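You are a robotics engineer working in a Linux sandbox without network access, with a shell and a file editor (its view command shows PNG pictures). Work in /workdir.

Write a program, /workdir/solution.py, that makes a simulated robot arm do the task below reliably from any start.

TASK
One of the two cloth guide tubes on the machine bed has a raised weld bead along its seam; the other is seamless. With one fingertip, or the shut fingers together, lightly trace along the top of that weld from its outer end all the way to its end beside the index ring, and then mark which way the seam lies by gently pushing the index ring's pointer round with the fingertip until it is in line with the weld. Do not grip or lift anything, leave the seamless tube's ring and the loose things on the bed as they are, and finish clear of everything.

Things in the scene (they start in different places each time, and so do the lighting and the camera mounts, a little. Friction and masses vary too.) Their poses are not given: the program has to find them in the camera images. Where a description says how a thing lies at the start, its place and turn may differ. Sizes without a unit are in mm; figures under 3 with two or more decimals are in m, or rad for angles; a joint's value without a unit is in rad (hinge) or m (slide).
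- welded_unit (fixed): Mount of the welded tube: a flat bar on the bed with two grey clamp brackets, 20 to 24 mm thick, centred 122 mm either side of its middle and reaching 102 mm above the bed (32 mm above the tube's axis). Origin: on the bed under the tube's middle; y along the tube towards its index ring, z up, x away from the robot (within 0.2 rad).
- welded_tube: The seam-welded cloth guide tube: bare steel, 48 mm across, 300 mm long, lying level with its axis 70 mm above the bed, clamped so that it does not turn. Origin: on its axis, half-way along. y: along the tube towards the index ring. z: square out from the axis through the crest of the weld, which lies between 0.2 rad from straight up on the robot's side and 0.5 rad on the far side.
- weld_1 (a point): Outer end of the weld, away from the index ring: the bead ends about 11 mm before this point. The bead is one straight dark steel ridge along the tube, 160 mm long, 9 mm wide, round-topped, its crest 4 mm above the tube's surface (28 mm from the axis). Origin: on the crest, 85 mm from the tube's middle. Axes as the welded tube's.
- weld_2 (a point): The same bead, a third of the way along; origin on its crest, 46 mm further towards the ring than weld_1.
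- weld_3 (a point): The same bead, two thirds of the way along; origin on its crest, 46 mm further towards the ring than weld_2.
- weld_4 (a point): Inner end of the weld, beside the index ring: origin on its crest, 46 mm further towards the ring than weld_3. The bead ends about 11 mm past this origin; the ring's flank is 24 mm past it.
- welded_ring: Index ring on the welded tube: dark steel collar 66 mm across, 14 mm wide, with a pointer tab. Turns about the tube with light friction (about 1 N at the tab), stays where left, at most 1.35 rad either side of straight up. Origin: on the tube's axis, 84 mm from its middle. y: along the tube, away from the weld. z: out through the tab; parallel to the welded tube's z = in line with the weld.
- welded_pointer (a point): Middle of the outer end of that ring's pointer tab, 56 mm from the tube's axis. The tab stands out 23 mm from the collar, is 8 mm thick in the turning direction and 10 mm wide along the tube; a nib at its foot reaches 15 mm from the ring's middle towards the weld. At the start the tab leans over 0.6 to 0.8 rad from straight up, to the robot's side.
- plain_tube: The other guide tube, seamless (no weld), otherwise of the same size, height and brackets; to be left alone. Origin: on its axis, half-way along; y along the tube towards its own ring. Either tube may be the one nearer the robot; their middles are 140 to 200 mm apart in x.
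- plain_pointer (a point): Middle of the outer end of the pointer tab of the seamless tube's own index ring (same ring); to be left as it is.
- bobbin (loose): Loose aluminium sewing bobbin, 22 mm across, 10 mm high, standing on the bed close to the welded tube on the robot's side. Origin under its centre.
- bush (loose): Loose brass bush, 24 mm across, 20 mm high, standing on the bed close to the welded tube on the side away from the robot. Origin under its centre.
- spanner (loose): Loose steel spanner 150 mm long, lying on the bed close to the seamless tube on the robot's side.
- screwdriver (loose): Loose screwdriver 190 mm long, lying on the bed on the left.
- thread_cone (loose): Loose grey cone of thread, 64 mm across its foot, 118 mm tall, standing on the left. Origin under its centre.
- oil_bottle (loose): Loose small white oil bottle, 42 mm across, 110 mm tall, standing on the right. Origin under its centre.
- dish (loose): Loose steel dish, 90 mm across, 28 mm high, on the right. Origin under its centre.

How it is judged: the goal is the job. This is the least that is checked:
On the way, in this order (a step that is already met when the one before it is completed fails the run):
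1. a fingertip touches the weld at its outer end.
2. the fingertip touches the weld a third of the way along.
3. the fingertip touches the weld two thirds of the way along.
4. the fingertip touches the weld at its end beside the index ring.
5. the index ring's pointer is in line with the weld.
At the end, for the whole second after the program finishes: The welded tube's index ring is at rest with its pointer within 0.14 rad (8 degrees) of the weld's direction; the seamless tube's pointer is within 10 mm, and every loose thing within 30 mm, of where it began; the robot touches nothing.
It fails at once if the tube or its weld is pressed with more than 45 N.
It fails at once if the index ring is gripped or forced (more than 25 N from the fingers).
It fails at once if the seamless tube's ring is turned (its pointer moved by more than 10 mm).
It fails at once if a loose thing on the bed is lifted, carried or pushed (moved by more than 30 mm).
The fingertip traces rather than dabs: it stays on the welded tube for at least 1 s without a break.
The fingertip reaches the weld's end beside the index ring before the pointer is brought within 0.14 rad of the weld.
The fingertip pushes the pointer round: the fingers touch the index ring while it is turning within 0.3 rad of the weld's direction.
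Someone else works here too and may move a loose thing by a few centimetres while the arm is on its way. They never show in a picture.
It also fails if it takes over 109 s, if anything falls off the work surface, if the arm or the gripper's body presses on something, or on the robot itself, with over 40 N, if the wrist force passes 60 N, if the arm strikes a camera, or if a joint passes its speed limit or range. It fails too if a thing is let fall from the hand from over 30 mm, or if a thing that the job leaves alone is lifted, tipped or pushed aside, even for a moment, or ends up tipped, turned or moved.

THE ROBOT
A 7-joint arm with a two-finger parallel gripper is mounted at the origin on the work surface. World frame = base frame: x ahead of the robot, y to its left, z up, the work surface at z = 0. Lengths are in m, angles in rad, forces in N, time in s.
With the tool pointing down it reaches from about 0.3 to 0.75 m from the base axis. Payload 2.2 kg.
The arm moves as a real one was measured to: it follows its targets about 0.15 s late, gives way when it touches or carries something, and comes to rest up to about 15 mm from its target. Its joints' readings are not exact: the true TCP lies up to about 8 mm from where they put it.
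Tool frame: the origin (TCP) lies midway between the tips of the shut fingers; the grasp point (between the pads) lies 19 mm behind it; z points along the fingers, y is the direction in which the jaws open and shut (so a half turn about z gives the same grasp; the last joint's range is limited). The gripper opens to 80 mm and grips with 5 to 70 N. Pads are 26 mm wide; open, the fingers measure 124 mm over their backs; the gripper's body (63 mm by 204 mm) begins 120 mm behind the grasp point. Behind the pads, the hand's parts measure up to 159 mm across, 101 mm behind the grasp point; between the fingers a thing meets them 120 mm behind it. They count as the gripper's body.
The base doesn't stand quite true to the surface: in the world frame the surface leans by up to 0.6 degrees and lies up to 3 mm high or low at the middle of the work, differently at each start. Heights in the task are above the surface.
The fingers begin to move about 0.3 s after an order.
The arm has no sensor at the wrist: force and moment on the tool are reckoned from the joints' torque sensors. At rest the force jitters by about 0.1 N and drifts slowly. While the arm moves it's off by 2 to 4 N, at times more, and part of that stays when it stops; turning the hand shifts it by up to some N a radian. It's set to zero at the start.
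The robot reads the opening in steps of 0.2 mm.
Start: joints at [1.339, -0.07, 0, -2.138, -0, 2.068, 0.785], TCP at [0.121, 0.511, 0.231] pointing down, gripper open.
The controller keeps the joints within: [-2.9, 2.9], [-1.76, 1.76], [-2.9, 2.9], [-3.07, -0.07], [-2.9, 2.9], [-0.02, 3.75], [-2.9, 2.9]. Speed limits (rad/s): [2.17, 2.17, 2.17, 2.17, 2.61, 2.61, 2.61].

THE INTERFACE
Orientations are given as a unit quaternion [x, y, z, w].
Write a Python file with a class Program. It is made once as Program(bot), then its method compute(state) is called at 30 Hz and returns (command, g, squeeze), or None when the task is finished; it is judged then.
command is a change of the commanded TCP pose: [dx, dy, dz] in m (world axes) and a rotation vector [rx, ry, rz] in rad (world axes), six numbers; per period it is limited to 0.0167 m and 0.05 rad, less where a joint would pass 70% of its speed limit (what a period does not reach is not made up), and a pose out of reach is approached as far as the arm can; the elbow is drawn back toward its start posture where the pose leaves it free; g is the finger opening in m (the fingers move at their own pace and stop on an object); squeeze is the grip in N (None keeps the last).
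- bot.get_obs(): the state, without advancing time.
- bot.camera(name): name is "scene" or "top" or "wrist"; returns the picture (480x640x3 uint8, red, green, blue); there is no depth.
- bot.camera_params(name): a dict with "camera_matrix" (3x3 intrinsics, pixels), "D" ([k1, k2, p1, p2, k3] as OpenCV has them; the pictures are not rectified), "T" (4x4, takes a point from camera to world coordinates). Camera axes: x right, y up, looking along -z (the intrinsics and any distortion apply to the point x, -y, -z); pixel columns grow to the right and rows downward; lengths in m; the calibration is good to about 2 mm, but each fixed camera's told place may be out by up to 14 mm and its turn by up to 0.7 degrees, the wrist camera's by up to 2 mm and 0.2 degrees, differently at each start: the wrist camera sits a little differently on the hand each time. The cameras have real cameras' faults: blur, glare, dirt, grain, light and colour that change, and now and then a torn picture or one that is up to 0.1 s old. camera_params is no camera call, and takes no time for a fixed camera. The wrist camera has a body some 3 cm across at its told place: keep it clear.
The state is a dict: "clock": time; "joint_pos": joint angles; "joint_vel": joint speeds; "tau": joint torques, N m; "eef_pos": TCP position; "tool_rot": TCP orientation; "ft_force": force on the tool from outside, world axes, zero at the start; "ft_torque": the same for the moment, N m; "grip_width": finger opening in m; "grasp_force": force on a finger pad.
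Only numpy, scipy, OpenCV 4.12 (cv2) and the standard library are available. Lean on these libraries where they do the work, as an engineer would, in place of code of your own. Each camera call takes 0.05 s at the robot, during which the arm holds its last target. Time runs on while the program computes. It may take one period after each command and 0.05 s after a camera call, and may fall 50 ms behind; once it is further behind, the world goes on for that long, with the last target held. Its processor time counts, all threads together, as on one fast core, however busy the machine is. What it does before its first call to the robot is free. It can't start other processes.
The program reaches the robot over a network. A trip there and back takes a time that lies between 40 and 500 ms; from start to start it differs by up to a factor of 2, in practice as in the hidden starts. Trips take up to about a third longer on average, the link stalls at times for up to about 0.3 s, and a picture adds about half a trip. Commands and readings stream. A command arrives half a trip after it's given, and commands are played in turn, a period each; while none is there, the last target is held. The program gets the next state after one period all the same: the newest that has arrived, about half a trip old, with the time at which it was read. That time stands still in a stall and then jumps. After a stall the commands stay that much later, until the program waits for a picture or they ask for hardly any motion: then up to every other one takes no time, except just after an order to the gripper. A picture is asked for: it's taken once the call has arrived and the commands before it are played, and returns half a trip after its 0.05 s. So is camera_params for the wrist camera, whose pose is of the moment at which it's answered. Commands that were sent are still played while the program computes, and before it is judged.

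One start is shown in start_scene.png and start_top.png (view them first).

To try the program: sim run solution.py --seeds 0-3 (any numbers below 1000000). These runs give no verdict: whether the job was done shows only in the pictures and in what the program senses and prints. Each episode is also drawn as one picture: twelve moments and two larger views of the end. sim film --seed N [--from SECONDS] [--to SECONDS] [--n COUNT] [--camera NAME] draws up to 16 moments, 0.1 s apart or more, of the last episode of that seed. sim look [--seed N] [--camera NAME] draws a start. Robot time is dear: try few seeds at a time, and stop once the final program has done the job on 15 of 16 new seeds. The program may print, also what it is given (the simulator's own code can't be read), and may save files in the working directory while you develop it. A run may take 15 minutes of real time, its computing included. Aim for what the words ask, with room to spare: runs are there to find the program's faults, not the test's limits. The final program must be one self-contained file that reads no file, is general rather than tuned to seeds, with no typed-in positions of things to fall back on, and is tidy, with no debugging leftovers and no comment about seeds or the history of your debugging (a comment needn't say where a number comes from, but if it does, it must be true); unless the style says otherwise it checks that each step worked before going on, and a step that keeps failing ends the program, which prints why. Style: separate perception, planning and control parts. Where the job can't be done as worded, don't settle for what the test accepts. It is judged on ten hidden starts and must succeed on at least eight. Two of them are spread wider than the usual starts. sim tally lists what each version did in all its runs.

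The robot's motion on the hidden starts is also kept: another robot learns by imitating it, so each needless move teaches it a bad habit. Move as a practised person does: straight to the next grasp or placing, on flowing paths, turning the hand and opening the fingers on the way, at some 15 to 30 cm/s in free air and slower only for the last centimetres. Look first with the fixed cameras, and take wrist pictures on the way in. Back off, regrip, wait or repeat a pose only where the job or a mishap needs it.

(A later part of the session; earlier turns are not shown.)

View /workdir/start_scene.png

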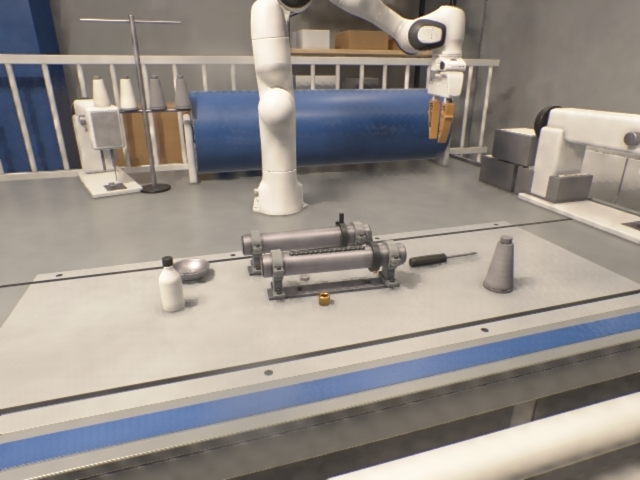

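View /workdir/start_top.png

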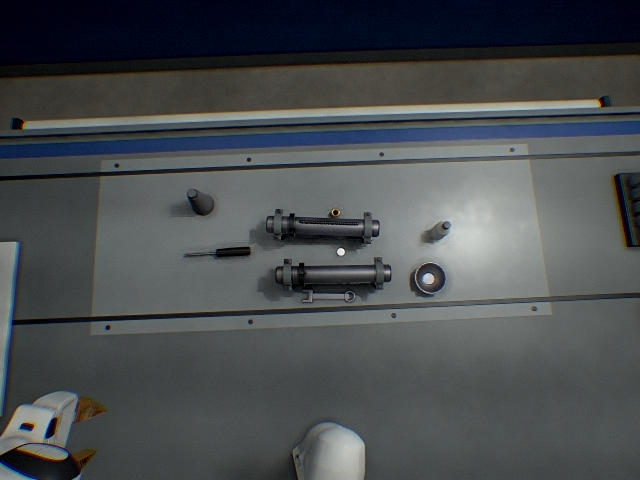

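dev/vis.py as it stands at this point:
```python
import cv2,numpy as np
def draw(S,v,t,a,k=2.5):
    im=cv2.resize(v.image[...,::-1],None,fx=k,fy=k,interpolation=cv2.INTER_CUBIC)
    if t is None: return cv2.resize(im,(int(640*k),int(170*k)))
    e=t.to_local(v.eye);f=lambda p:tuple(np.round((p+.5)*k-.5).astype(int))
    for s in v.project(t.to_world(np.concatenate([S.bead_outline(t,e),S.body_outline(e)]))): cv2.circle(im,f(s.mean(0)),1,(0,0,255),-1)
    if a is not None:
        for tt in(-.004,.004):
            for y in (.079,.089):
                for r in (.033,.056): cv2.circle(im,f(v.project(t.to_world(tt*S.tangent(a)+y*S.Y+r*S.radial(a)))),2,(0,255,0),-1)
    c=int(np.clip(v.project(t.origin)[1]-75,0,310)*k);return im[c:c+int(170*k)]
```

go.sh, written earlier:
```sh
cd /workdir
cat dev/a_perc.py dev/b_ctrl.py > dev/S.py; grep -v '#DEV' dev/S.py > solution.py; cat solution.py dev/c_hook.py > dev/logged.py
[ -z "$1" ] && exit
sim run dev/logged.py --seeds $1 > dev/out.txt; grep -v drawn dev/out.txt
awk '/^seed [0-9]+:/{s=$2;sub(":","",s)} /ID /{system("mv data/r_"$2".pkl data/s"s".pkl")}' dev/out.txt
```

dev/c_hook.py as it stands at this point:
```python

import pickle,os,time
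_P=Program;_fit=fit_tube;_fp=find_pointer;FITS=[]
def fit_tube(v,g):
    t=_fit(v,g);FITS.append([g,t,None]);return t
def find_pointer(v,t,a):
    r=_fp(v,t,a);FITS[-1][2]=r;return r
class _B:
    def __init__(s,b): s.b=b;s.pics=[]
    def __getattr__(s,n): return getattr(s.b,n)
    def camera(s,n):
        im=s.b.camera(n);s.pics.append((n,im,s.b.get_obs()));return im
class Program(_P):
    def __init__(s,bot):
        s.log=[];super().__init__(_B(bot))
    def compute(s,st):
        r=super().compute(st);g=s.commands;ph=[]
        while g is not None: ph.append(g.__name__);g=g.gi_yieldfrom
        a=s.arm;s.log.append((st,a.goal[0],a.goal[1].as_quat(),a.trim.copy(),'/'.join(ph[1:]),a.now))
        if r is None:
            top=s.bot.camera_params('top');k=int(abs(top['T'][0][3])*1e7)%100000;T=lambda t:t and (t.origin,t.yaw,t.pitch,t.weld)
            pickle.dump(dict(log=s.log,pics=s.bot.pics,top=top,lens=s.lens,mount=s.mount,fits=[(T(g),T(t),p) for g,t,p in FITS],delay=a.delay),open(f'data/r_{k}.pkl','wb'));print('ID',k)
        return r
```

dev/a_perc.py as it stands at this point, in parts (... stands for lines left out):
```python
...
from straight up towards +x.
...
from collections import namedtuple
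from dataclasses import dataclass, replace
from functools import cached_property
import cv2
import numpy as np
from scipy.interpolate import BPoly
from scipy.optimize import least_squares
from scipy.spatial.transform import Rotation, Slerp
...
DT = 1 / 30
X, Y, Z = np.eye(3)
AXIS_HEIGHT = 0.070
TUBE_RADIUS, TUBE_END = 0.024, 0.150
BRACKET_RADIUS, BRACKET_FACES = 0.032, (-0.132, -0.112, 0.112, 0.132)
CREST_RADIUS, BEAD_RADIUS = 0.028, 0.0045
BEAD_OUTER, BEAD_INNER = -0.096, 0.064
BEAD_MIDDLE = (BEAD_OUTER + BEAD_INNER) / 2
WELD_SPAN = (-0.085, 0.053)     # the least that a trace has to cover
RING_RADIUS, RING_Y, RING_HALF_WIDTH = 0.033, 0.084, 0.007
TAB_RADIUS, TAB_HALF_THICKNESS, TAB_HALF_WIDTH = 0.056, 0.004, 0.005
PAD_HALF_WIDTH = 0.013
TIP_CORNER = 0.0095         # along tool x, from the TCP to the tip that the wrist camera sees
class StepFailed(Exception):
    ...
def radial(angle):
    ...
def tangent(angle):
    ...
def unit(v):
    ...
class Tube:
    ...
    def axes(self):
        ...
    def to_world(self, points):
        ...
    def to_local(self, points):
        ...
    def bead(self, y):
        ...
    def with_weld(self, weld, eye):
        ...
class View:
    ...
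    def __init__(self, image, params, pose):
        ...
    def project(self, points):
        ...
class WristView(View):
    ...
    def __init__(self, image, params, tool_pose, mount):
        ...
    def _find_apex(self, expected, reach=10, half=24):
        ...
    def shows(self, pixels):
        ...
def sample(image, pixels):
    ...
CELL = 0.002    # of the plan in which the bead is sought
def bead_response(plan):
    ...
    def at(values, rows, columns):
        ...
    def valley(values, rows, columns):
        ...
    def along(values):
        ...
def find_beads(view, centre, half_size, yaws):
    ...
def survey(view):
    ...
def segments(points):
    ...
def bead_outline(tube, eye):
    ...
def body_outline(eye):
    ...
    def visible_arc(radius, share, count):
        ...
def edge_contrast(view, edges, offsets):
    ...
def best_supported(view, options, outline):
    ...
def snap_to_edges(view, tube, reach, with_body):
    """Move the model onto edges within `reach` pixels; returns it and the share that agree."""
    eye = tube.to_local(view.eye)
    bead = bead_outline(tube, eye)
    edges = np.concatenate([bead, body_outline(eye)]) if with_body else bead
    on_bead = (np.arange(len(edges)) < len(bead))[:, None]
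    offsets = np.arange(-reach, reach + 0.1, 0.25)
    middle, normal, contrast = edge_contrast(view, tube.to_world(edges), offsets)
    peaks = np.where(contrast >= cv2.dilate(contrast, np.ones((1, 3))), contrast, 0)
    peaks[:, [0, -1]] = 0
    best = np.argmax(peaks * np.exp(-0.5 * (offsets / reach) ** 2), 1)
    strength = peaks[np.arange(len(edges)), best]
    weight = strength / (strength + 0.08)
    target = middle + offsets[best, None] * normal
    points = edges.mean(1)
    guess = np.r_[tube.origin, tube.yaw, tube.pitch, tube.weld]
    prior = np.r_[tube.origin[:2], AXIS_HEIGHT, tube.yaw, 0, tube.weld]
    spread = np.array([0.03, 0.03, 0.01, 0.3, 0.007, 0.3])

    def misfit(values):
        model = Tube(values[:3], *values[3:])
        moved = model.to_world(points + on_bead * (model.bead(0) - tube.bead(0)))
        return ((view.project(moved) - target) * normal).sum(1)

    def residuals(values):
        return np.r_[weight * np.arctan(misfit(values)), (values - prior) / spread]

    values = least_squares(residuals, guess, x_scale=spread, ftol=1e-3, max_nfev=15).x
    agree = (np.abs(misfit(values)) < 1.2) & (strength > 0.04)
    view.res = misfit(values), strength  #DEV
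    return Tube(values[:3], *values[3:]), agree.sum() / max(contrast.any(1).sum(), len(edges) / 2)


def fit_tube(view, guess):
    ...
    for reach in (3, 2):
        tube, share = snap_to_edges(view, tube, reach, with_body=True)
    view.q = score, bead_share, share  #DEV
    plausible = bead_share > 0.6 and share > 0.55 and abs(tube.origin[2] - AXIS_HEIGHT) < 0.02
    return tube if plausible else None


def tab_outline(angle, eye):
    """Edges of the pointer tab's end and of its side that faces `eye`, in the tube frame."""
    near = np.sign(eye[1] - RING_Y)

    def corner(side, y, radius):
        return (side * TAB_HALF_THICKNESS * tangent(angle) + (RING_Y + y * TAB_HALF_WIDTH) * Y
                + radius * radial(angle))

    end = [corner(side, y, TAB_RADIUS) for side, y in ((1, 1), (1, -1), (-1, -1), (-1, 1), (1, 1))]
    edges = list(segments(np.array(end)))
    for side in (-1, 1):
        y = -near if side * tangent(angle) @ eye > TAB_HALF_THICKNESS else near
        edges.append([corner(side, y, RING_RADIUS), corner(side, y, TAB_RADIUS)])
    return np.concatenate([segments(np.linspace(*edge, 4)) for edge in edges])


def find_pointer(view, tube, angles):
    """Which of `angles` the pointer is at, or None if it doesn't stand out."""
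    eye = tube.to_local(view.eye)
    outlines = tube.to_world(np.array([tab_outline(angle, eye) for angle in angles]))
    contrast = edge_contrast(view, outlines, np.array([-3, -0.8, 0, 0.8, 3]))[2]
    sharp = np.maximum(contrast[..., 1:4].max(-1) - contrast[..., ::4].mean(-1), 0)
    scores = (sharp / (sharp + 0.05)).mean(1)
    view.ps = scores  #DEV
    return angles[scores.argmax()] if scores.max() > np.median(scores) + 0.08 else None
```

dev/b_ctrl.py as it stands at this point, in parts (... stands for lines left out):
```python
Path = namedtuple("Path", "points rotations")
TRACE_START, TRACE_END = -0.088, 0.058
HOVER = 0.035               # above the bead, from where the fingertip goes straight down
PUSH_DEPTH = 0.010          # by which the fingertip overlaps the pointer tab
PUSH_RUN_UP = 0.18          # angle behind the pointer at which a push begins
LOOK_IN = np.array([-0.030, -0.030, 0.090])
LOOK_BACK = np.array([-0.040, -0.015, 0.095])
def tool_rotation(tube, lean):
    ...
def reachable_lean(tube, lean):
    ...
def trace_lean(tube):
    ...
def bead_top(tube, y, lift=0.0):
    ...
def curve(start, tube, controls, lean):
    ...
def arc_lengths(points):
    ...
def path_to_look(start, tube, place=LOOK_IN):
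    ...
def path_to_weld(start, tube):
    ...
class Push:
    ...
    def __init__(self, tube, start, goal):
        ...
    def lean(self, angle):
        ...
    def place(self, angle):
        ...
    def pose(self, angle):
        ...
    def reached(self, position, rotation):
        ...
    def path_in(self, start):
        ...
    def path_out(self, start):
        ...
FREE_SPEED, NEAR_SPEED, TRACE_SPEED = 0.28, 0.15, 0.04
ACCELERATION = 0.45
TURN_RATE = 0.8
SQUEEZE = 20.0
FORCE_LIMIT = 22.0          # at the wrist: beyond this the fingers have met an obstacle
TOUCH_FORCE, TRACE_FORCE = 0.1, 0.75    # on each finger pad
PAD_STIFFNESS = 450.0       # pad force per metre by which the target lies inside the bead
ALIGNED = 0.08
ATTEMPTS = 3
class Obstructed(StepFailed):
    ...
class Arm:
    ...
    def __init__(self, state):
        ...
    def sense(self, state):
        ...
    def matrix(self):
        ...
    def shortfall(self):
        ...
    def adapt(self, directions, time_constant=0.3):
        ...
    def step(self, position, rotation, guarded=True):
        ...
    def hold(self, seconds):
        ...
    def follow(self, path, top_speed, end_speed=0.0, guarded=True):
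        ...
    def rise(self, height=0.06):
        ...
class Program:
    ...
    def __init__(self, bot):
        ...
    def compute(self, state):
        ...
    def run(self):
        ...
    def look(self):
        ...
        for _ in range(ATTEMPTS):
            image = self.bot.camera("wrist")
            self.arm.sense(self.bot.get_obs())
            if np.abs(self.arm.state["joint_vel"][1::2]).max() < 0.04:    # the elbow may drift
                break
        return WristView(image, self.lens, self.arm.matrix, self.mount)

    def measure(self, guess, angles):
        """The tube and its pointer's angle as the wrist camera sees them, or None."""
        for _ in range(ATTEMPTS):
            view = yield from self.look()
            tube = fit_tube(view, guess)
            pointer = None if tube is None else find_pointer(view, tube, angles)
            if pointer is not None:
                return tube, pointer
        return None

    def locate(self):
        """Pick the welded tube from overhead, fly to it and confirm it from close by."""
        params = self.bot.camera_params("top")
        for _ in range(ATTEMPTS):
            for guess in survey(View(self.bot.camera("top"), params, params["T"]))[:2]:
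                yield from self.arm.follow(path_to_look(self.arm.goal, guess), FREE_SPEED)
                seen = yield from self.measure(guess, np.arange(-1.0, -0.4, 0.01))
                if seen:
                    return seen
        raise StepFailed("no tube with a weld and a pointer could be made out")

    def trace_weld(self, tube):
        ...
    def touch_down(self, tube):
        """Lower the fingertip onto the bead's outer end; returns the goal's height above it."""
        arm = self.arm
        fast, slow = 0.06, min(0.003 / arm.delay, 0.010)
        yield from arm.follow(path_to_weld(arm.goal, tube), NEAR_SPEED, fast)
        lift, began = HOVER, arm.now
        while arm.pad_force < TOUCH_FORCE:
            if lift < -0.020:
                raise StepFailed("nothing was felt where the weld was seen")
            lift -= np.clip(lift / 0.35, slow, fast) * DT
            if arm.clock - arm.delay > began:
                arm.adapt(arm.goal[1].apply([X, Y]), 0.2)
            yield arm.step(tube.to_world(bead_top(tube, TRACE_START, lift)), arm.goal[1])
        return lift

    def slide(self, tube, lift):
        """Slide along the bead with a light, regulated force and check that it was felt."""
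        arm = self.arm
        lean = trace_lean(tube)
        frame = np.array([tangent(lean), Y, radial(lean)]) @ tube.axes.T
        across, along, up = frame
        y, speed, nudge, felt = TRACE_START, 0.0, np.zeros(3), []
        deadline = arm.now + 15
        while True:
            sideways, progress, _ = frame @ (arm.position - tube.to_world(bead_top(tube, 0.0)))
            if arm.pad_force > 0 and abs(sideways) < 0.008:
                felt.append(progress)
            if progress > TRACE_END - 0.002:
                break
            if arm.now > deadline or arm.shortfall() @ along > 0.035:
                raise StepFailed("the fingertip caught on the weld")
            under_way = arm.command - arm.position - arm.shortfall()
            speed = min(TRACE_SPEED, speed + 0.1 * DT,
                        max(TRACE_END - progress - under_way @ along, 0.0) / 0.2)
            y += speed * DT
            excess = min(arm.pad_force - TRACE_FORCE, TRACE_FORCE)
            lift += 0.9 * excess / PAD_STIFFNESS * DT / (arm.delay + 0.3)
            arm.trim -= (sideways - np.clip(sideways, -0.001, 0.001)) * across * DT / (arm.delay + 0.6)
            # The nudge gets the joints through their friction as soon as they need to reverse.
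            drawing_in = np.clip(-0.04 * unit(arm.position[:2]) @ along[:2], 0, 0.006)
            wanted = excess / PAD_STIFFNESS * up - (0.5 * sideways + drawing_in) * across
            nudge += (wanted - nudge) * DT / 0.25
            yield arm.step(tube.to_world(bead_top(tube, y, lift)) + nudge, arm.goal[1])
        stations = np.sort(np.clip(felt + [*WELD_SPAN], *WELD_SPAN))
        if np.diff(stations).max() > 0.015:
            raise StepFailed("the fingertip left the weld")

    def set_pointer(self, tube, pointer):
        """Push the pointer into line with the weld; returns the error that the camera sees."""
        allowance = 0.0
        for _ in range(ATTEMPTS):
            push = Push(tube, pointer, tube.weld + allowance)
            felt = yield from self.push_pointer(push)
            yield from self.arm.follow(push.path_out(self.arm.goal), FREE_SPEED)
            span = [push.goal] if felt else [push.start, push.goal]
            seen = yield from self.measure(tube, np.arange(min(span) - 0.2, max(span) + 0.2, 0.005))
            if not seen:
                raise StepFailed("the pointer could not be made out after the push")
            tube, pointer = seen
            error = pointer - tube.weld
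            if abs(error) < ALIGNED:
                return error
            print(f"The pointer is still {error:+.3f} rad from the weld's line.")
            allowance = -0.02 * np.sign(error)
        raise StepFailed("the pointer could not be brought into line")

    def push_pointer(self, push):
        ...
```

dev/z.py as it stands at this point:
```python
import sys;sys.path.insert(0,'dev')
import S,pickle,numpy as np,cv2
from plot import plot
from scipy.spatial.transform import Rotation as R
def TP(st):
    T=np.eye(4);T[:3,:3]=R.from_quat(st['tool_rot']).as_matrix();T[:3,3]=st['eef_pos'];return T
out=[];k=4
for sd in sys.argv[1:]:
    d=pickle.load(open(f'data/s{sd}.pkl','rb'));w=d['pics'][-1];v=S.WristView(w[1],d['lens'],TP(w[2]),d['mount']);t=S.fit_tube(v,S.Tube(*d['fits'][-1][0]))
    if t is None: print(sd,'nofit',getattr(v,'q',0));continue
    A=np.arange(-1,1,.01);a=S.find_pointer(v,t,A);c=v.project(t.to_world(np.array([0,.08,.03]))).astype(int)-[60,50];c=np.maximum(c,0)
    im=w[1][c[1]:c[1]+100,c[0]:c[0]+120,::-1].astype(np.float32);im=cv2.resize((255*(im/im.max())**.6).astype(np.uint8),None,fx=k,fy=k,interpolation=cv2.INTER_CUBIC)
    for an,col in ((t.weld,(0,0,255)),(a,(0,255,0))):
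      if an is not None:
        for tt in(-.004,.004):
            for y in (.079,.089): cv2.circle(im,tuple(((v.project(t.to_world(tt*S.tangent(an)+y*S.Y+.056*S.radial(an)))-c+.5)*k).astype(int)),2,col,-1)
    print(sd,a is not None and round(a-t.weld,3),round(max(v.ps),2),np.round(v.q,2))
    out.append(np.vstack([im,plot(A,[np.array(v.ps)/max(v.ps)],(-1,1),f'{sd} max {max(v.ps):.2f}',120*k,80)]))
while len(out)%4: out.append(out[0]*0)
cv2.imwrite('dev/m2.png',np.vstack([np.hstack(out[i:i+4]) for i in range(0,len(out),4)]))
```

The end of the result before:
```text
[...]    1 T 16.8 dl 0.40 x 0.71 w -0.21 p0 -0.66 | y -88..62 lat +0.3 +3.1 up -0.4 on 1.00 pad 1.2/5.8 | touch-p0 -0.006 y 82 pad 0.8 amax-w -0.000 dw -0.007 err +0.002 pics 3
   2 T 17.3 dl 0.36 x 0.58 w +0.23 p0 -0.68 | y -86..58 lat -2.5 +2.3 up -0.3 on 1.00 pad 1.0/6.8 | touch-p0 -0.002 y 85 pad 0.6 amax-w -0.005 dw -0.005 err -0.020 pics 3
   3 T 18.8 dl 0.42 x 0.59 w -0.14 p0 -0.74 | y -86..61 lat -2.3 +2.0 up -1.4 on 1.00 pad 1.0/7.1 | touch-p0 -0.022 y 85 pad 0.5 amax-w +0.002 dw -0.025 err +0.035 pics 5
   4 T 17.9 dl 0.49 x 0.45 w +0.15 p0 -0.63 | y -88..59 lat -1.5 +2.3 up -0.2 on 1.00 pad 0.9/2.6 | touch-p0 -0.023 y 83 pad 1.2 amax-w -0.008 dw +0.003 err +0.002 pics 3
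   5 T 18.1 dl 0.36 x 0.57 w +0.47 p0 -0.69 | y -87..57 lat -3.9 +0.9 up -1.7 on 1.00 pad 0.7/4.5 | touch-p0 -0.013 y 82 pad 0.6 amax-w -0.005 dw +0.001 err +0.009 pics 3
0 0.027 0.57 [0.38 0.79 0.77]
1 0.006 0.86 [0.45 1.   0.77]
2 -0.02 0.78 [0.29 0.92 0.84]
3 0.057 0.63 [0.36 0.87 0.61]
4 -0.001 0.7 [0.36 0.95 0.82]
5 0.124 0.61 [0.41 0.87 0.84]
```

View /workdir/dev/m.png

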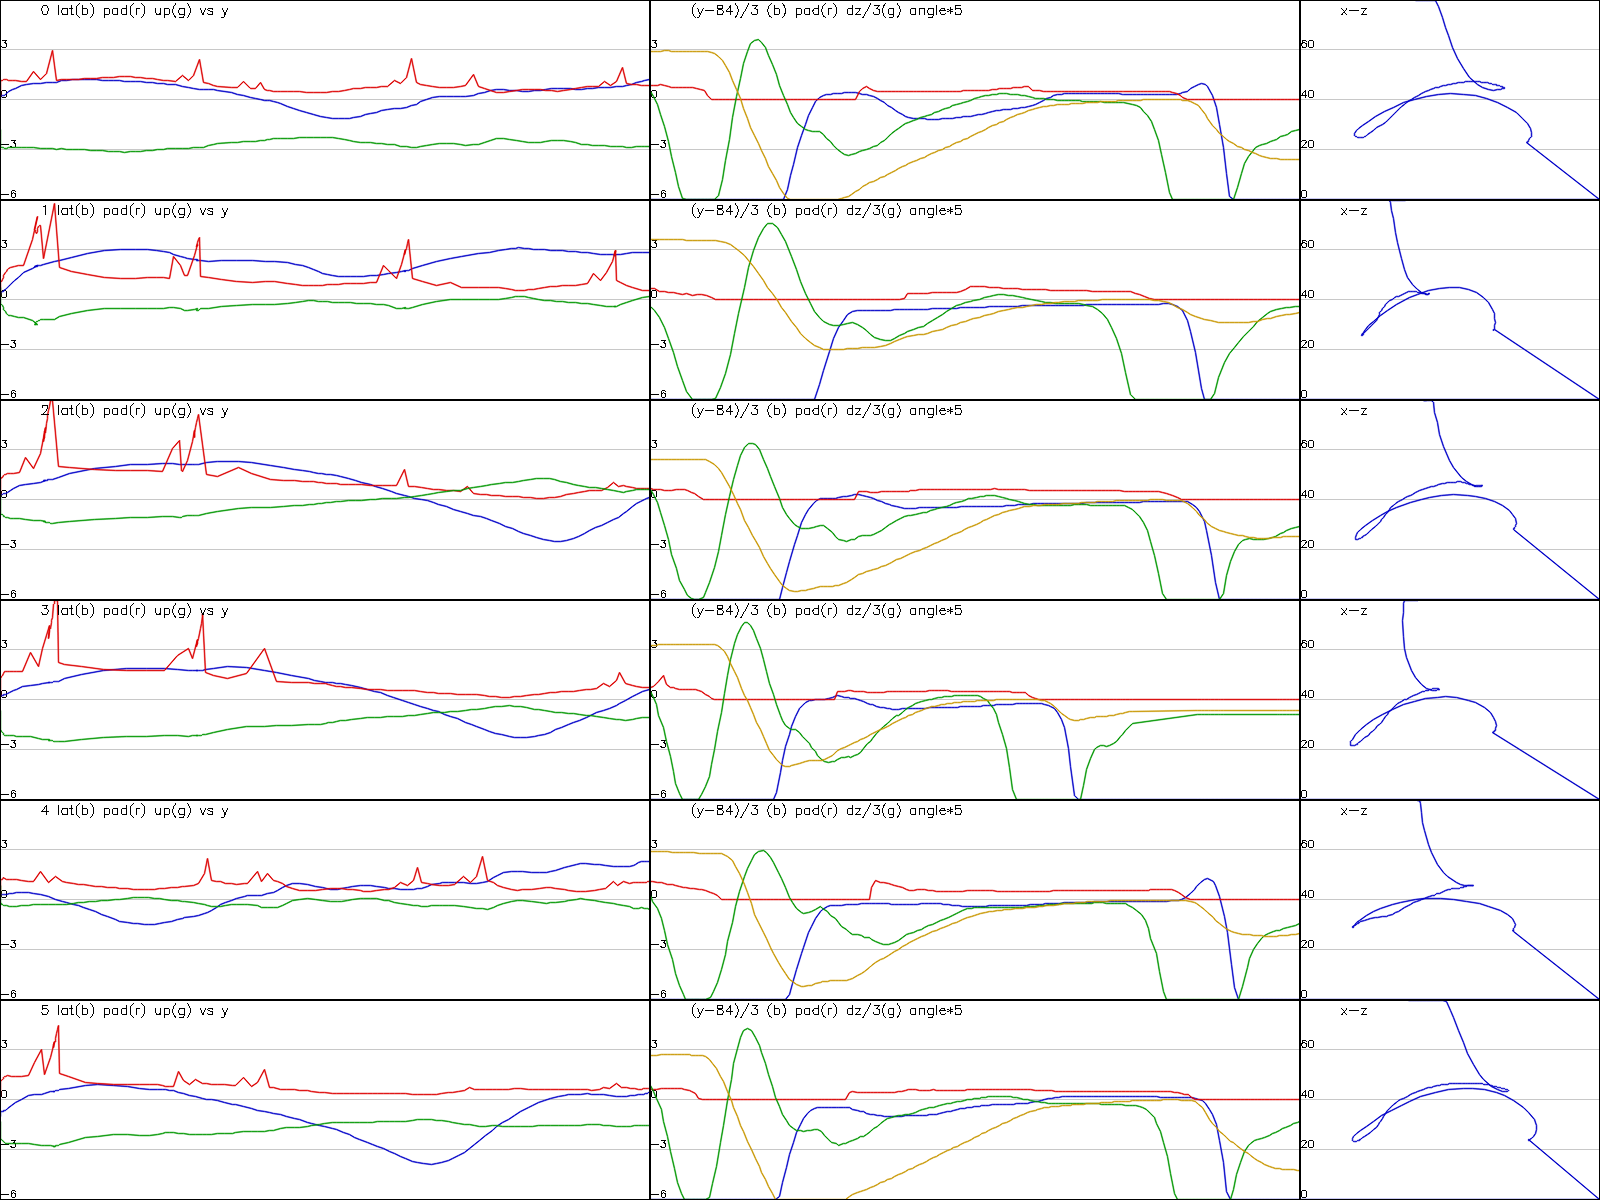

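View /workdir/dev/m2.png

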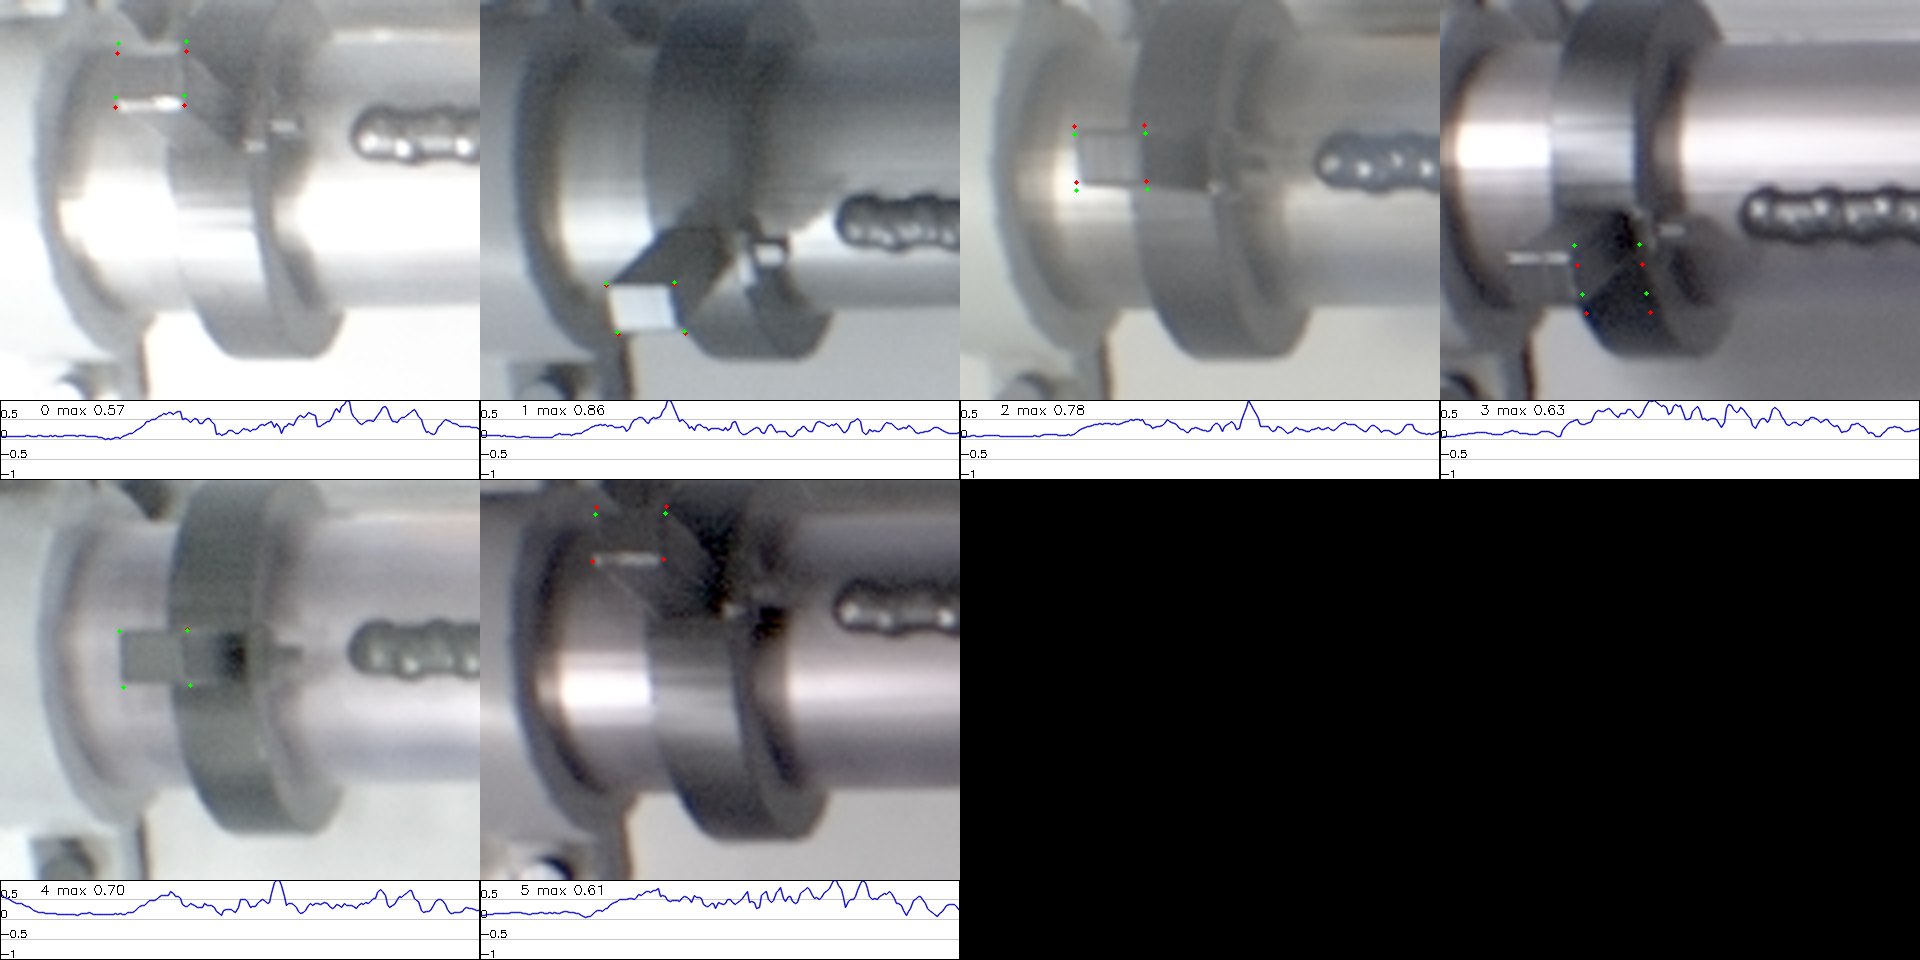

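```bash
cd /workdir; cat > dev/t2.py <<'E'
import sys;sys.path.insert(0,'dev')
import S,pickle,numpy as np,cv2,glob
from vis import draw
from scipy.spatial.transform import Rotation as R
np.set_printoptions(precision=1,suppress=True,linewidth=200)
def TP(st):
    T=np.eye(4);T[:3,:3]=R.from_quat(st['tool_rot']).as_matrix();T[:3,3]=st['eef_pos'];return T
out=[]
for sd in sys.argv[1:]:
    d=pickle.load(open(f'data/s{sd}.pkl','rb'));t0=S.Tube(*d['fits'][0][1])
    for w in d['pics'][1:]:
        v=S.WristView(w[1],d['lens'],TP(w[2]),d['mount'])
        sc,t=S.find_beads(v,t0.to_world(S.BEAD_MIDDLE*S.Y),(.09,.19),t0.yaw+np.arange(-.1,.101,.02))[0]
        e=lambda t:np.r_[t0.to_local(t.to_world(t.bead(0)))-t0.bead(0),t.yaw-t0.yaw]*1e3
        r=[e(t)]
        for re in (6,3): t,_=S.snap_to_edges(v,t,re,False)
        r.append(e(t));t=S.fit_tube(v,t0);print(sd,*r,t and e(t),np.round(v.q,2).tolist())
        if sd=='3': out.append(draw(S,v,t or t0,None))
if out: cv2.imwrite('dev/m.png',np.vstack(out))
E
python3 dev/t2.py 0 1 2 3 4 5
```

View /workdir/dev/m.png

```text
0 [ 2.5 -4.  -5.1  0. ] [-0.7 -1.7 -3.6  0.3] [ 0.  -0.   0.  -0.2] [0.36, 0.92, 0.77]
0 [ 0.5 -6.  -5.1  0. ] [-0.5 -7.7  3.6  4.4] [-1.2  0.2 -0.7  3.2] [0.38, 0.79, 0.77]
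1 [ 0.9 -2.  -2.1  0. ] [ 0.2 -0.4  1.7  0.1] [-0.  -0.   0.  -0.4] [0.51, 1.0, 0.74]
1 [  1.1  -1.9  -2.1 -20. ] [-0.3 -2.   2.1 -0.1] [-0.6 -1.9  0.4  0.4] [0.45, 1.0, 0.77]
2 [ 0.8 -2.  -1.4  0. ] [ 0.5 -0.4  2.  -1.1] [ 0.  -0.1  0.1 -0.2] [0.43, 1.0, 0.78]
2 [-1.4 -5.9 -1.4 20. ] [-1.1 -3.1 -3.1 -2.2] [-0.6 -0.7  0.3 -2. ] [0.29, 0.92, 0.84]
3 [-2.7 -4.  -2.4  0. ] [-1.  -2.4 -6.7  1.6] [ 0.  -0.  -0.  -0.1] [0.39, 0.95, 0.83]
3 [ -2.5  -5.9  -2.4 -20. ] [-1.1 -5.4 -1.2  0.3] None [0.37, 0.87, 0.54]
3 [ -2.5  -5.9  -2.4 -20. ] [-1.1 -5.4 -1.4  0.5] None [0.36, 0.87, 0.53]
3 [ -2.5  -5.9  -2.4 -20. ] [-0.8 -5.7  0.3  0.5] [ -2.9  -4.9 -12.    0.9] [0.36, 0.87, 0.61]
4 [ 2.1  4.1 -5.8 20. ] [-0.7  2.7 -5.9 -0.8] [-0.   0.  -0.   0.5] [0.43, 0.92, 0.84]
4 [ 0.5  4.  -5.8  0. ] [-1.4  2.  -2.6  5.7] [-1.1  1.1 -0.7  5.1] [0.36, 0.95, 0.82]
5 [ 1.3 -7.8 -0.9 20. ] [ 0.1 -5.3  0.8  0.1] [-0.  -0.  -0.3 -0.5] [0.43, 0.87, 0.79]
5 [ 1.3 -7.8 -0.9 20. ] [-0.7 -5.1 -0.3 -3.6] [-0.8 -0.1 -0.6 -2.6] [0.41, 0.87, 0.84]
```

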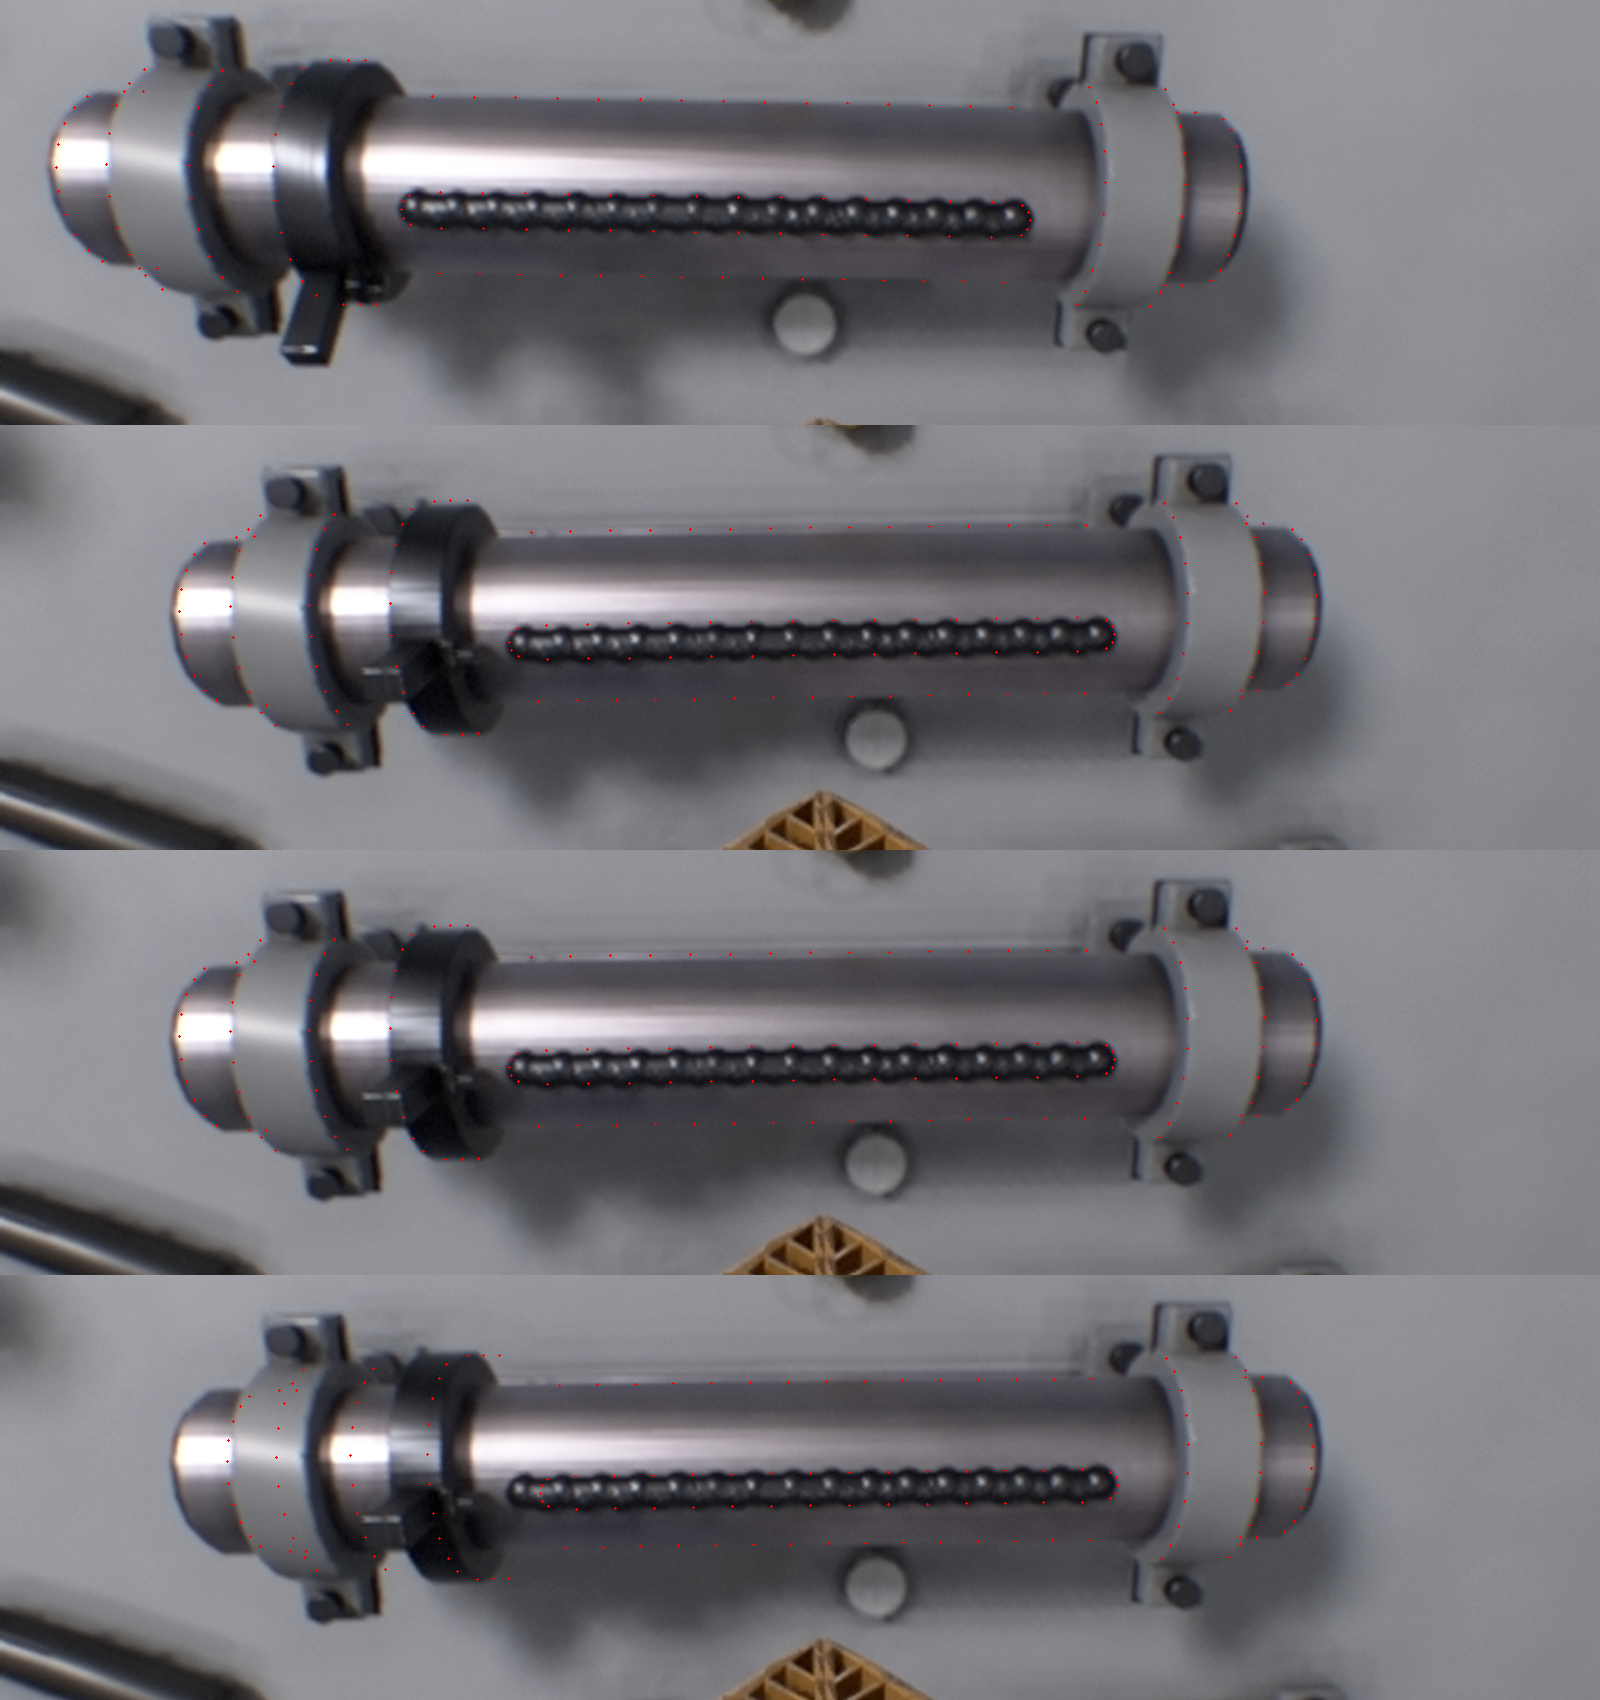

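```bash
cd /workdir; python3 - <<'E'
def rep(a,b):
    global s
    assert s.count(a)==1,a
    s=s.replace(a,b)
s=open('dev/a_perc.py').read()
a=s.index("def fit_tube");b=s.index("def tab_outline")
s=s[:a]+'''def match_bead_ends(view, tube):
    """Shift the tube along itself and the line of sight until the bead ends where it is seen to."""
    def find_end(y, outward):
        ys = y + outward * np.arange(-0.018, 0.018, 0.0005)
        points = np.array([tube.bead(y) for y in ys])[:, None] + np.outer([-0.0015, 0, 0.0015], X)
        profile = sample(view.grey, view.project(tube.to_world(points))).mean(1)
        brightening = np.correlate(profile, np.r_[-np.ones(10) / 10, 0, np.ones(4) / 4])
        return tube.bead(ys[10 + brightening.argmax()])

    outer, inner = find_end(BEAD_OUTER, -1), find_end(BEAD_INNER, 1)
    eye = tube.to_local(view.eye)
    middle = eye + ((outer + inner) / 2 - eye) * (BEAD_INNER - BEAD_OUTER) / (inner - outer)[1]
    return replace(tube, origin=tube.to_world(middle - tube.bead(BEAD_MIDDLE)))


def fit_body(view, tube):
    """Find the tube behind a fitted bead; returns it and the share of edges that agree."""
    eye = tube.to_local(view.eye)
    body, welds = body_outline(eye), np.arange(-0.4, 0.71, 0.02)
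    tube = best_supported(view, [tube.with_weld(weld, view.eye) for weld in welds], body)
    to_eye = unit(eye - tube.bead(BEAD_MIDDLE))
    shifts = np.array([along * Y + nearer * to_eye for along in np.linspace(-0.004, 0.004, 11)
                       for nearer in np.linspace(-0.009, 0.009, 15)])
    tube = best_supported(view, [replace(tube, origin=place) for place in tube.to_world(shifts)],
                          np.concatenate([bead_outline(tube, eye), body]))
    tube = best_supported(view, [tube.with_weld(weld, view.eye) for weld in welds], body)
    for reach in (3, 2):
        tube, share = snap_to_edges(view, tube, reach, with_body=True)
    return tube, share


def fit_tube(view, guess):
    """The welded tube in a wrist picture, or None if it isn't clearly seen near `guess`."""
    score, tube = find_beads(view, guess.to_world(BEAD_MIDDLE * Y), (0.09, 0.19),
                             guess.yaw + np.arange(-0.1, 0.101, 0.02))[0]
    if score < 0.12:
        return None
    for reach in (6, 3):
        tube, bead_share = snap_to_edges(view, tube, reach, with_body=False)
    tube, share = max((fit_body(view, start) for start in (match_bead_ends(view, tube), tube)),
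                      key=lambda fit: fit[1])
    view.q = score, bead_share, share  #DEV
    plausible = bead_share > 0.6 and share > 0.5 and abs(tube.origin[2] - AXIS_HEIGHT) < 0.016
    return tube if plausible else None


'''+s[b:]
rep('''    agree = (np.abs(misfit(values)) < 1.2) & (strength > 0.04)
''','''    agree = (np.abs(misfit(values)) < 1.2) & (strength > 0.03)
    share = min(agree[half].mean() for half in (points[:, 1] < 0, points[:, 1] >= 0))
''')
rep("agree.sum() / max(contrast.any(1).sum(), len(edges) / 2)","share")
rep('''    """Move the model onto edges within `reach` pixels; returns it and the share that agree."""''','''    """Move the model onto the edges within `reach` pixels.

    Returns it and the share of its edges that the picture confirms, in the worse half.
    """''')
rep('''def find_pointer(view, tube, angles):
    """Which of `angles` the pointer is at, or None if it doesn't stand out."""
''','''def find_pointer(view, tube, expected, spread):
    """The pointer's angle, sought within `spread` of `expected`; None if it doesn't stand out."""
    angles = expected + np.arange(-spread, spread, 0.005)
''')
rep('''    return angles[scores.argmax()] if scores.max() > np.median(scores) + 0.08 else None''','''    best = np.argmax(scores * (1 - 0.5 * ((angles - expected) / spread) ** 2))
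    return angles[best] if scores[best] > np.median(scores) + 0.08 else None''')
open('dev/a_perc.py','w').write(s)

s=open('dev/b_ctrl.py').read()
rep("measure(self, guess, angles)","measure(self, guess, expected, spread)")
rep("find_pointer(view, tube, angles)","find_pointer(view, tube, expected, spread)")
rep("self.measure(guess, np.arange(-1.0, -0.4, 0.01))","self.measure(guess, -0.7, 0.3)")
rep('''            span = [push.goal] if felt else [push.start, push.goal]
            seen = yield from self.measure(tube, np.arange(min(span) - 0.2, max(span) + 0.2, 0.005))
''','''            doubt = 0.0 if felt else (push.goal - push.start) / 2
            seen = yield from self.measure(tube, push.goal - doubt, 0.2 + 1.5 * abs(doubt))
''')
rep("0.1, 0.75 ","0.05, 0.7 ")
rep("min(0.003 / arm.delay, 0.010)","min(0.0025 / arm.delay, 0.008)")
rep("        return lift\n","        return lift + 0.7 * slow * arm.delay    # less most of what was sent after the touch\n")
rep("min(arm.pad_force - TRACE_FORCE, TRACE_FORCE)","min(arm.pad_force - TRACE_FORCE, 1.0)")
open('dev/b_ctrl.py','w').write(s)
E
sed -i 's/def find_pointer(v,t,a):/def find_pointer(v,t,*a):/; s/_fp(v,t,a)/_fp(v,t,*a)/' dev/c_hook.py
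sed -i 's/A=np.arange(-1,1,.01);a=S.find_pointer(v,t,A)/a=S.find_pointer(v,t,t.weld,.2);A=np.arange(len(v.ps))/' dev/z.py
cat > dev/stress.py <<'E'
import sys;sys.path.insert(0,'dev')
import S,pickle,numpy as np,cv2,glob
from multiprocessing import Pool
from scipy.spatial.transform import Rotation as R
np.set_printoptions(precision=1,suppress=True,linewidth=200)
def TP(st):
    T=np.eye(4);T[:3,:3]=R.from_quat(st['tool_rot']).as_matrix();T[:3,3]=st['eef_pos'];return T
def job(sd):
    rg=np.random.default_rng(int(sd));d=pickle.load(open(f'data/s{sd}.pkl','rb'));g=S.Tube(*d['fits'][-1][0]);r=[]
    for n,w in enumerate([d['pics'][1],d['pics'][-1]]):
        t0=S.fit_tube(S.WristView(w[1],d['lens'],TP(w[2]),d['mount']),g)
        if t0 is None: print(sd,n,'no base fit');continue
        for k in range(8):
            T=TP(w[2]);sh=rg.uniform(-1,1,3)*[.02,.02,.008];sh[2]+=.07-t0.origin[2];T[:3,3]+=sh;im=w[1].astype(np.float32)
            if k>=3:
                yy,xx=np.mgrid[:480,:640];gl=np.exp(-((xx-rg.uniform(50,550))**2+(yy-170)**2)/2/rg.uniform(30,200)**2)[...,None]
                im=cv2.GaussianBlur(im,(0,0),rg.uniform(.3,1.3))*rg.uniform(.5,1.3);im=im+gl*rg.uniform(0,90) if k%2 else im*(1-.6*gl);im+=rg.normal(0,rg.uniform(0,7),im.shape)
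            v=S.WristView(np.clip(im,0,255).astype(np.uint8),d['lens'],T,d['mount']);t=S.fit_tube(v,S.replace(g,yaw=g.yaw+rg.uniform(-.05,.05)))
            e=np.r_[t.origin-sh-t0.origin,t.weld-t0.weld]*1e3 if t else np.full(4,np.nan);r.append(np.r_[e,v.q[2]*100 if t else np.nan])
            if not (np.abs(e)<[2,2,3,45]).all(): print(sd,n,k,e,np.round(getattr(v,'q',0),2).tolist())
    return r
r=np.concatenate(Pool(4).map(job,sys.argv[1:]));print(len(r),np.nanstd(r,0),np.nanpercentile(r[:,4],[0,2,10,50]))
E
bash dev/go.sh; python3 dev/t2.py 3; OMP_NUM_THREADS=1 python3 dev/stress.py 0 1 2 3 4 5
```

```text
3 [-2.7 -4.  -2.4  0. ] [-1.  -2.4 -6.7  1.6] [-0.   0.  -0.1 -0. ] [0.39, 0.88, 0.85]
3 [ -2.5  -5.9  -2.4 -20. ] [-1.1 -5.4 -1.2  0.3] [-0.8  0.5  0.2  0.6] [0.37, 0.81, 0.77]
3 [ -2.5  -5.9  -2.4 -20. ] [-1.1 -5.4 -1.4  0.5] [-0.8  0.5  0.2  0.6] [0.36, 0.86, 0.75]
3 [ -2.5  -5.9  -2.4 -20. ] [-0.8 -5.7  0.3  0.5] [-0.8  0.5  0.1  0.3] [0.36, 0.88, 0.76]
0 0 4 [nan nan nan nan] [0.39, 0.41, 0.59]
0 1 5 [nan nan nan nan] [0.27, 0.82, 0.48]
0 1 6 [nan nan nan nan] [0.19, 0.76, 0.34]
3 0 7 [nan nan nan nan] [0.28, 0.52, 0.44]
3 1 5 [nan nan nan nan] [0.26, 0.57, 0.33]
3 1 7 [nan nan nan nan] [0.32, 0.47, 0.39]
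4 1 1 [nan nan nan nan] [0.35, 0.48, 0.41]
4 1 6 [nan nan nan nan] 0
5 0 4 [  0.5  27.7 -11.3  41.4] [0.28, 0.71, 0.54]
5 0 5 [nan nan nan nan] [0.25, 0.43, 0.28]
5 0 6 [nan nan nan nan] [0.28, 0.59, 0.71]
5 0 7 [nan nan nan nan] [0.24, 0.65, 0.35]
5 1 0 [ 0.4 -1.6  3.1 -6.9] [0.41, 0.86, 0.56]
5 1 1 [nan nan nan nan] [0.4, 0.43, 0.56]
5 1 2 [-2.4 -3.4 -8.5 42.8] [0.41, 0.9, 0.54]
5 1 4 [nan nan nan nan] [0.38, 0.86, 0.59]
5 1 6 [nan nan nan nan] [0.35, 0.52, 0.47]
5 1 7 [ -3.4  -4.8 -11.7  62.7] [0.3, 0.88, 0.52]
96 [ 0.5  3.1  2.1 10.7  7.2] [51.9 52.1 70.9 77.2]
```

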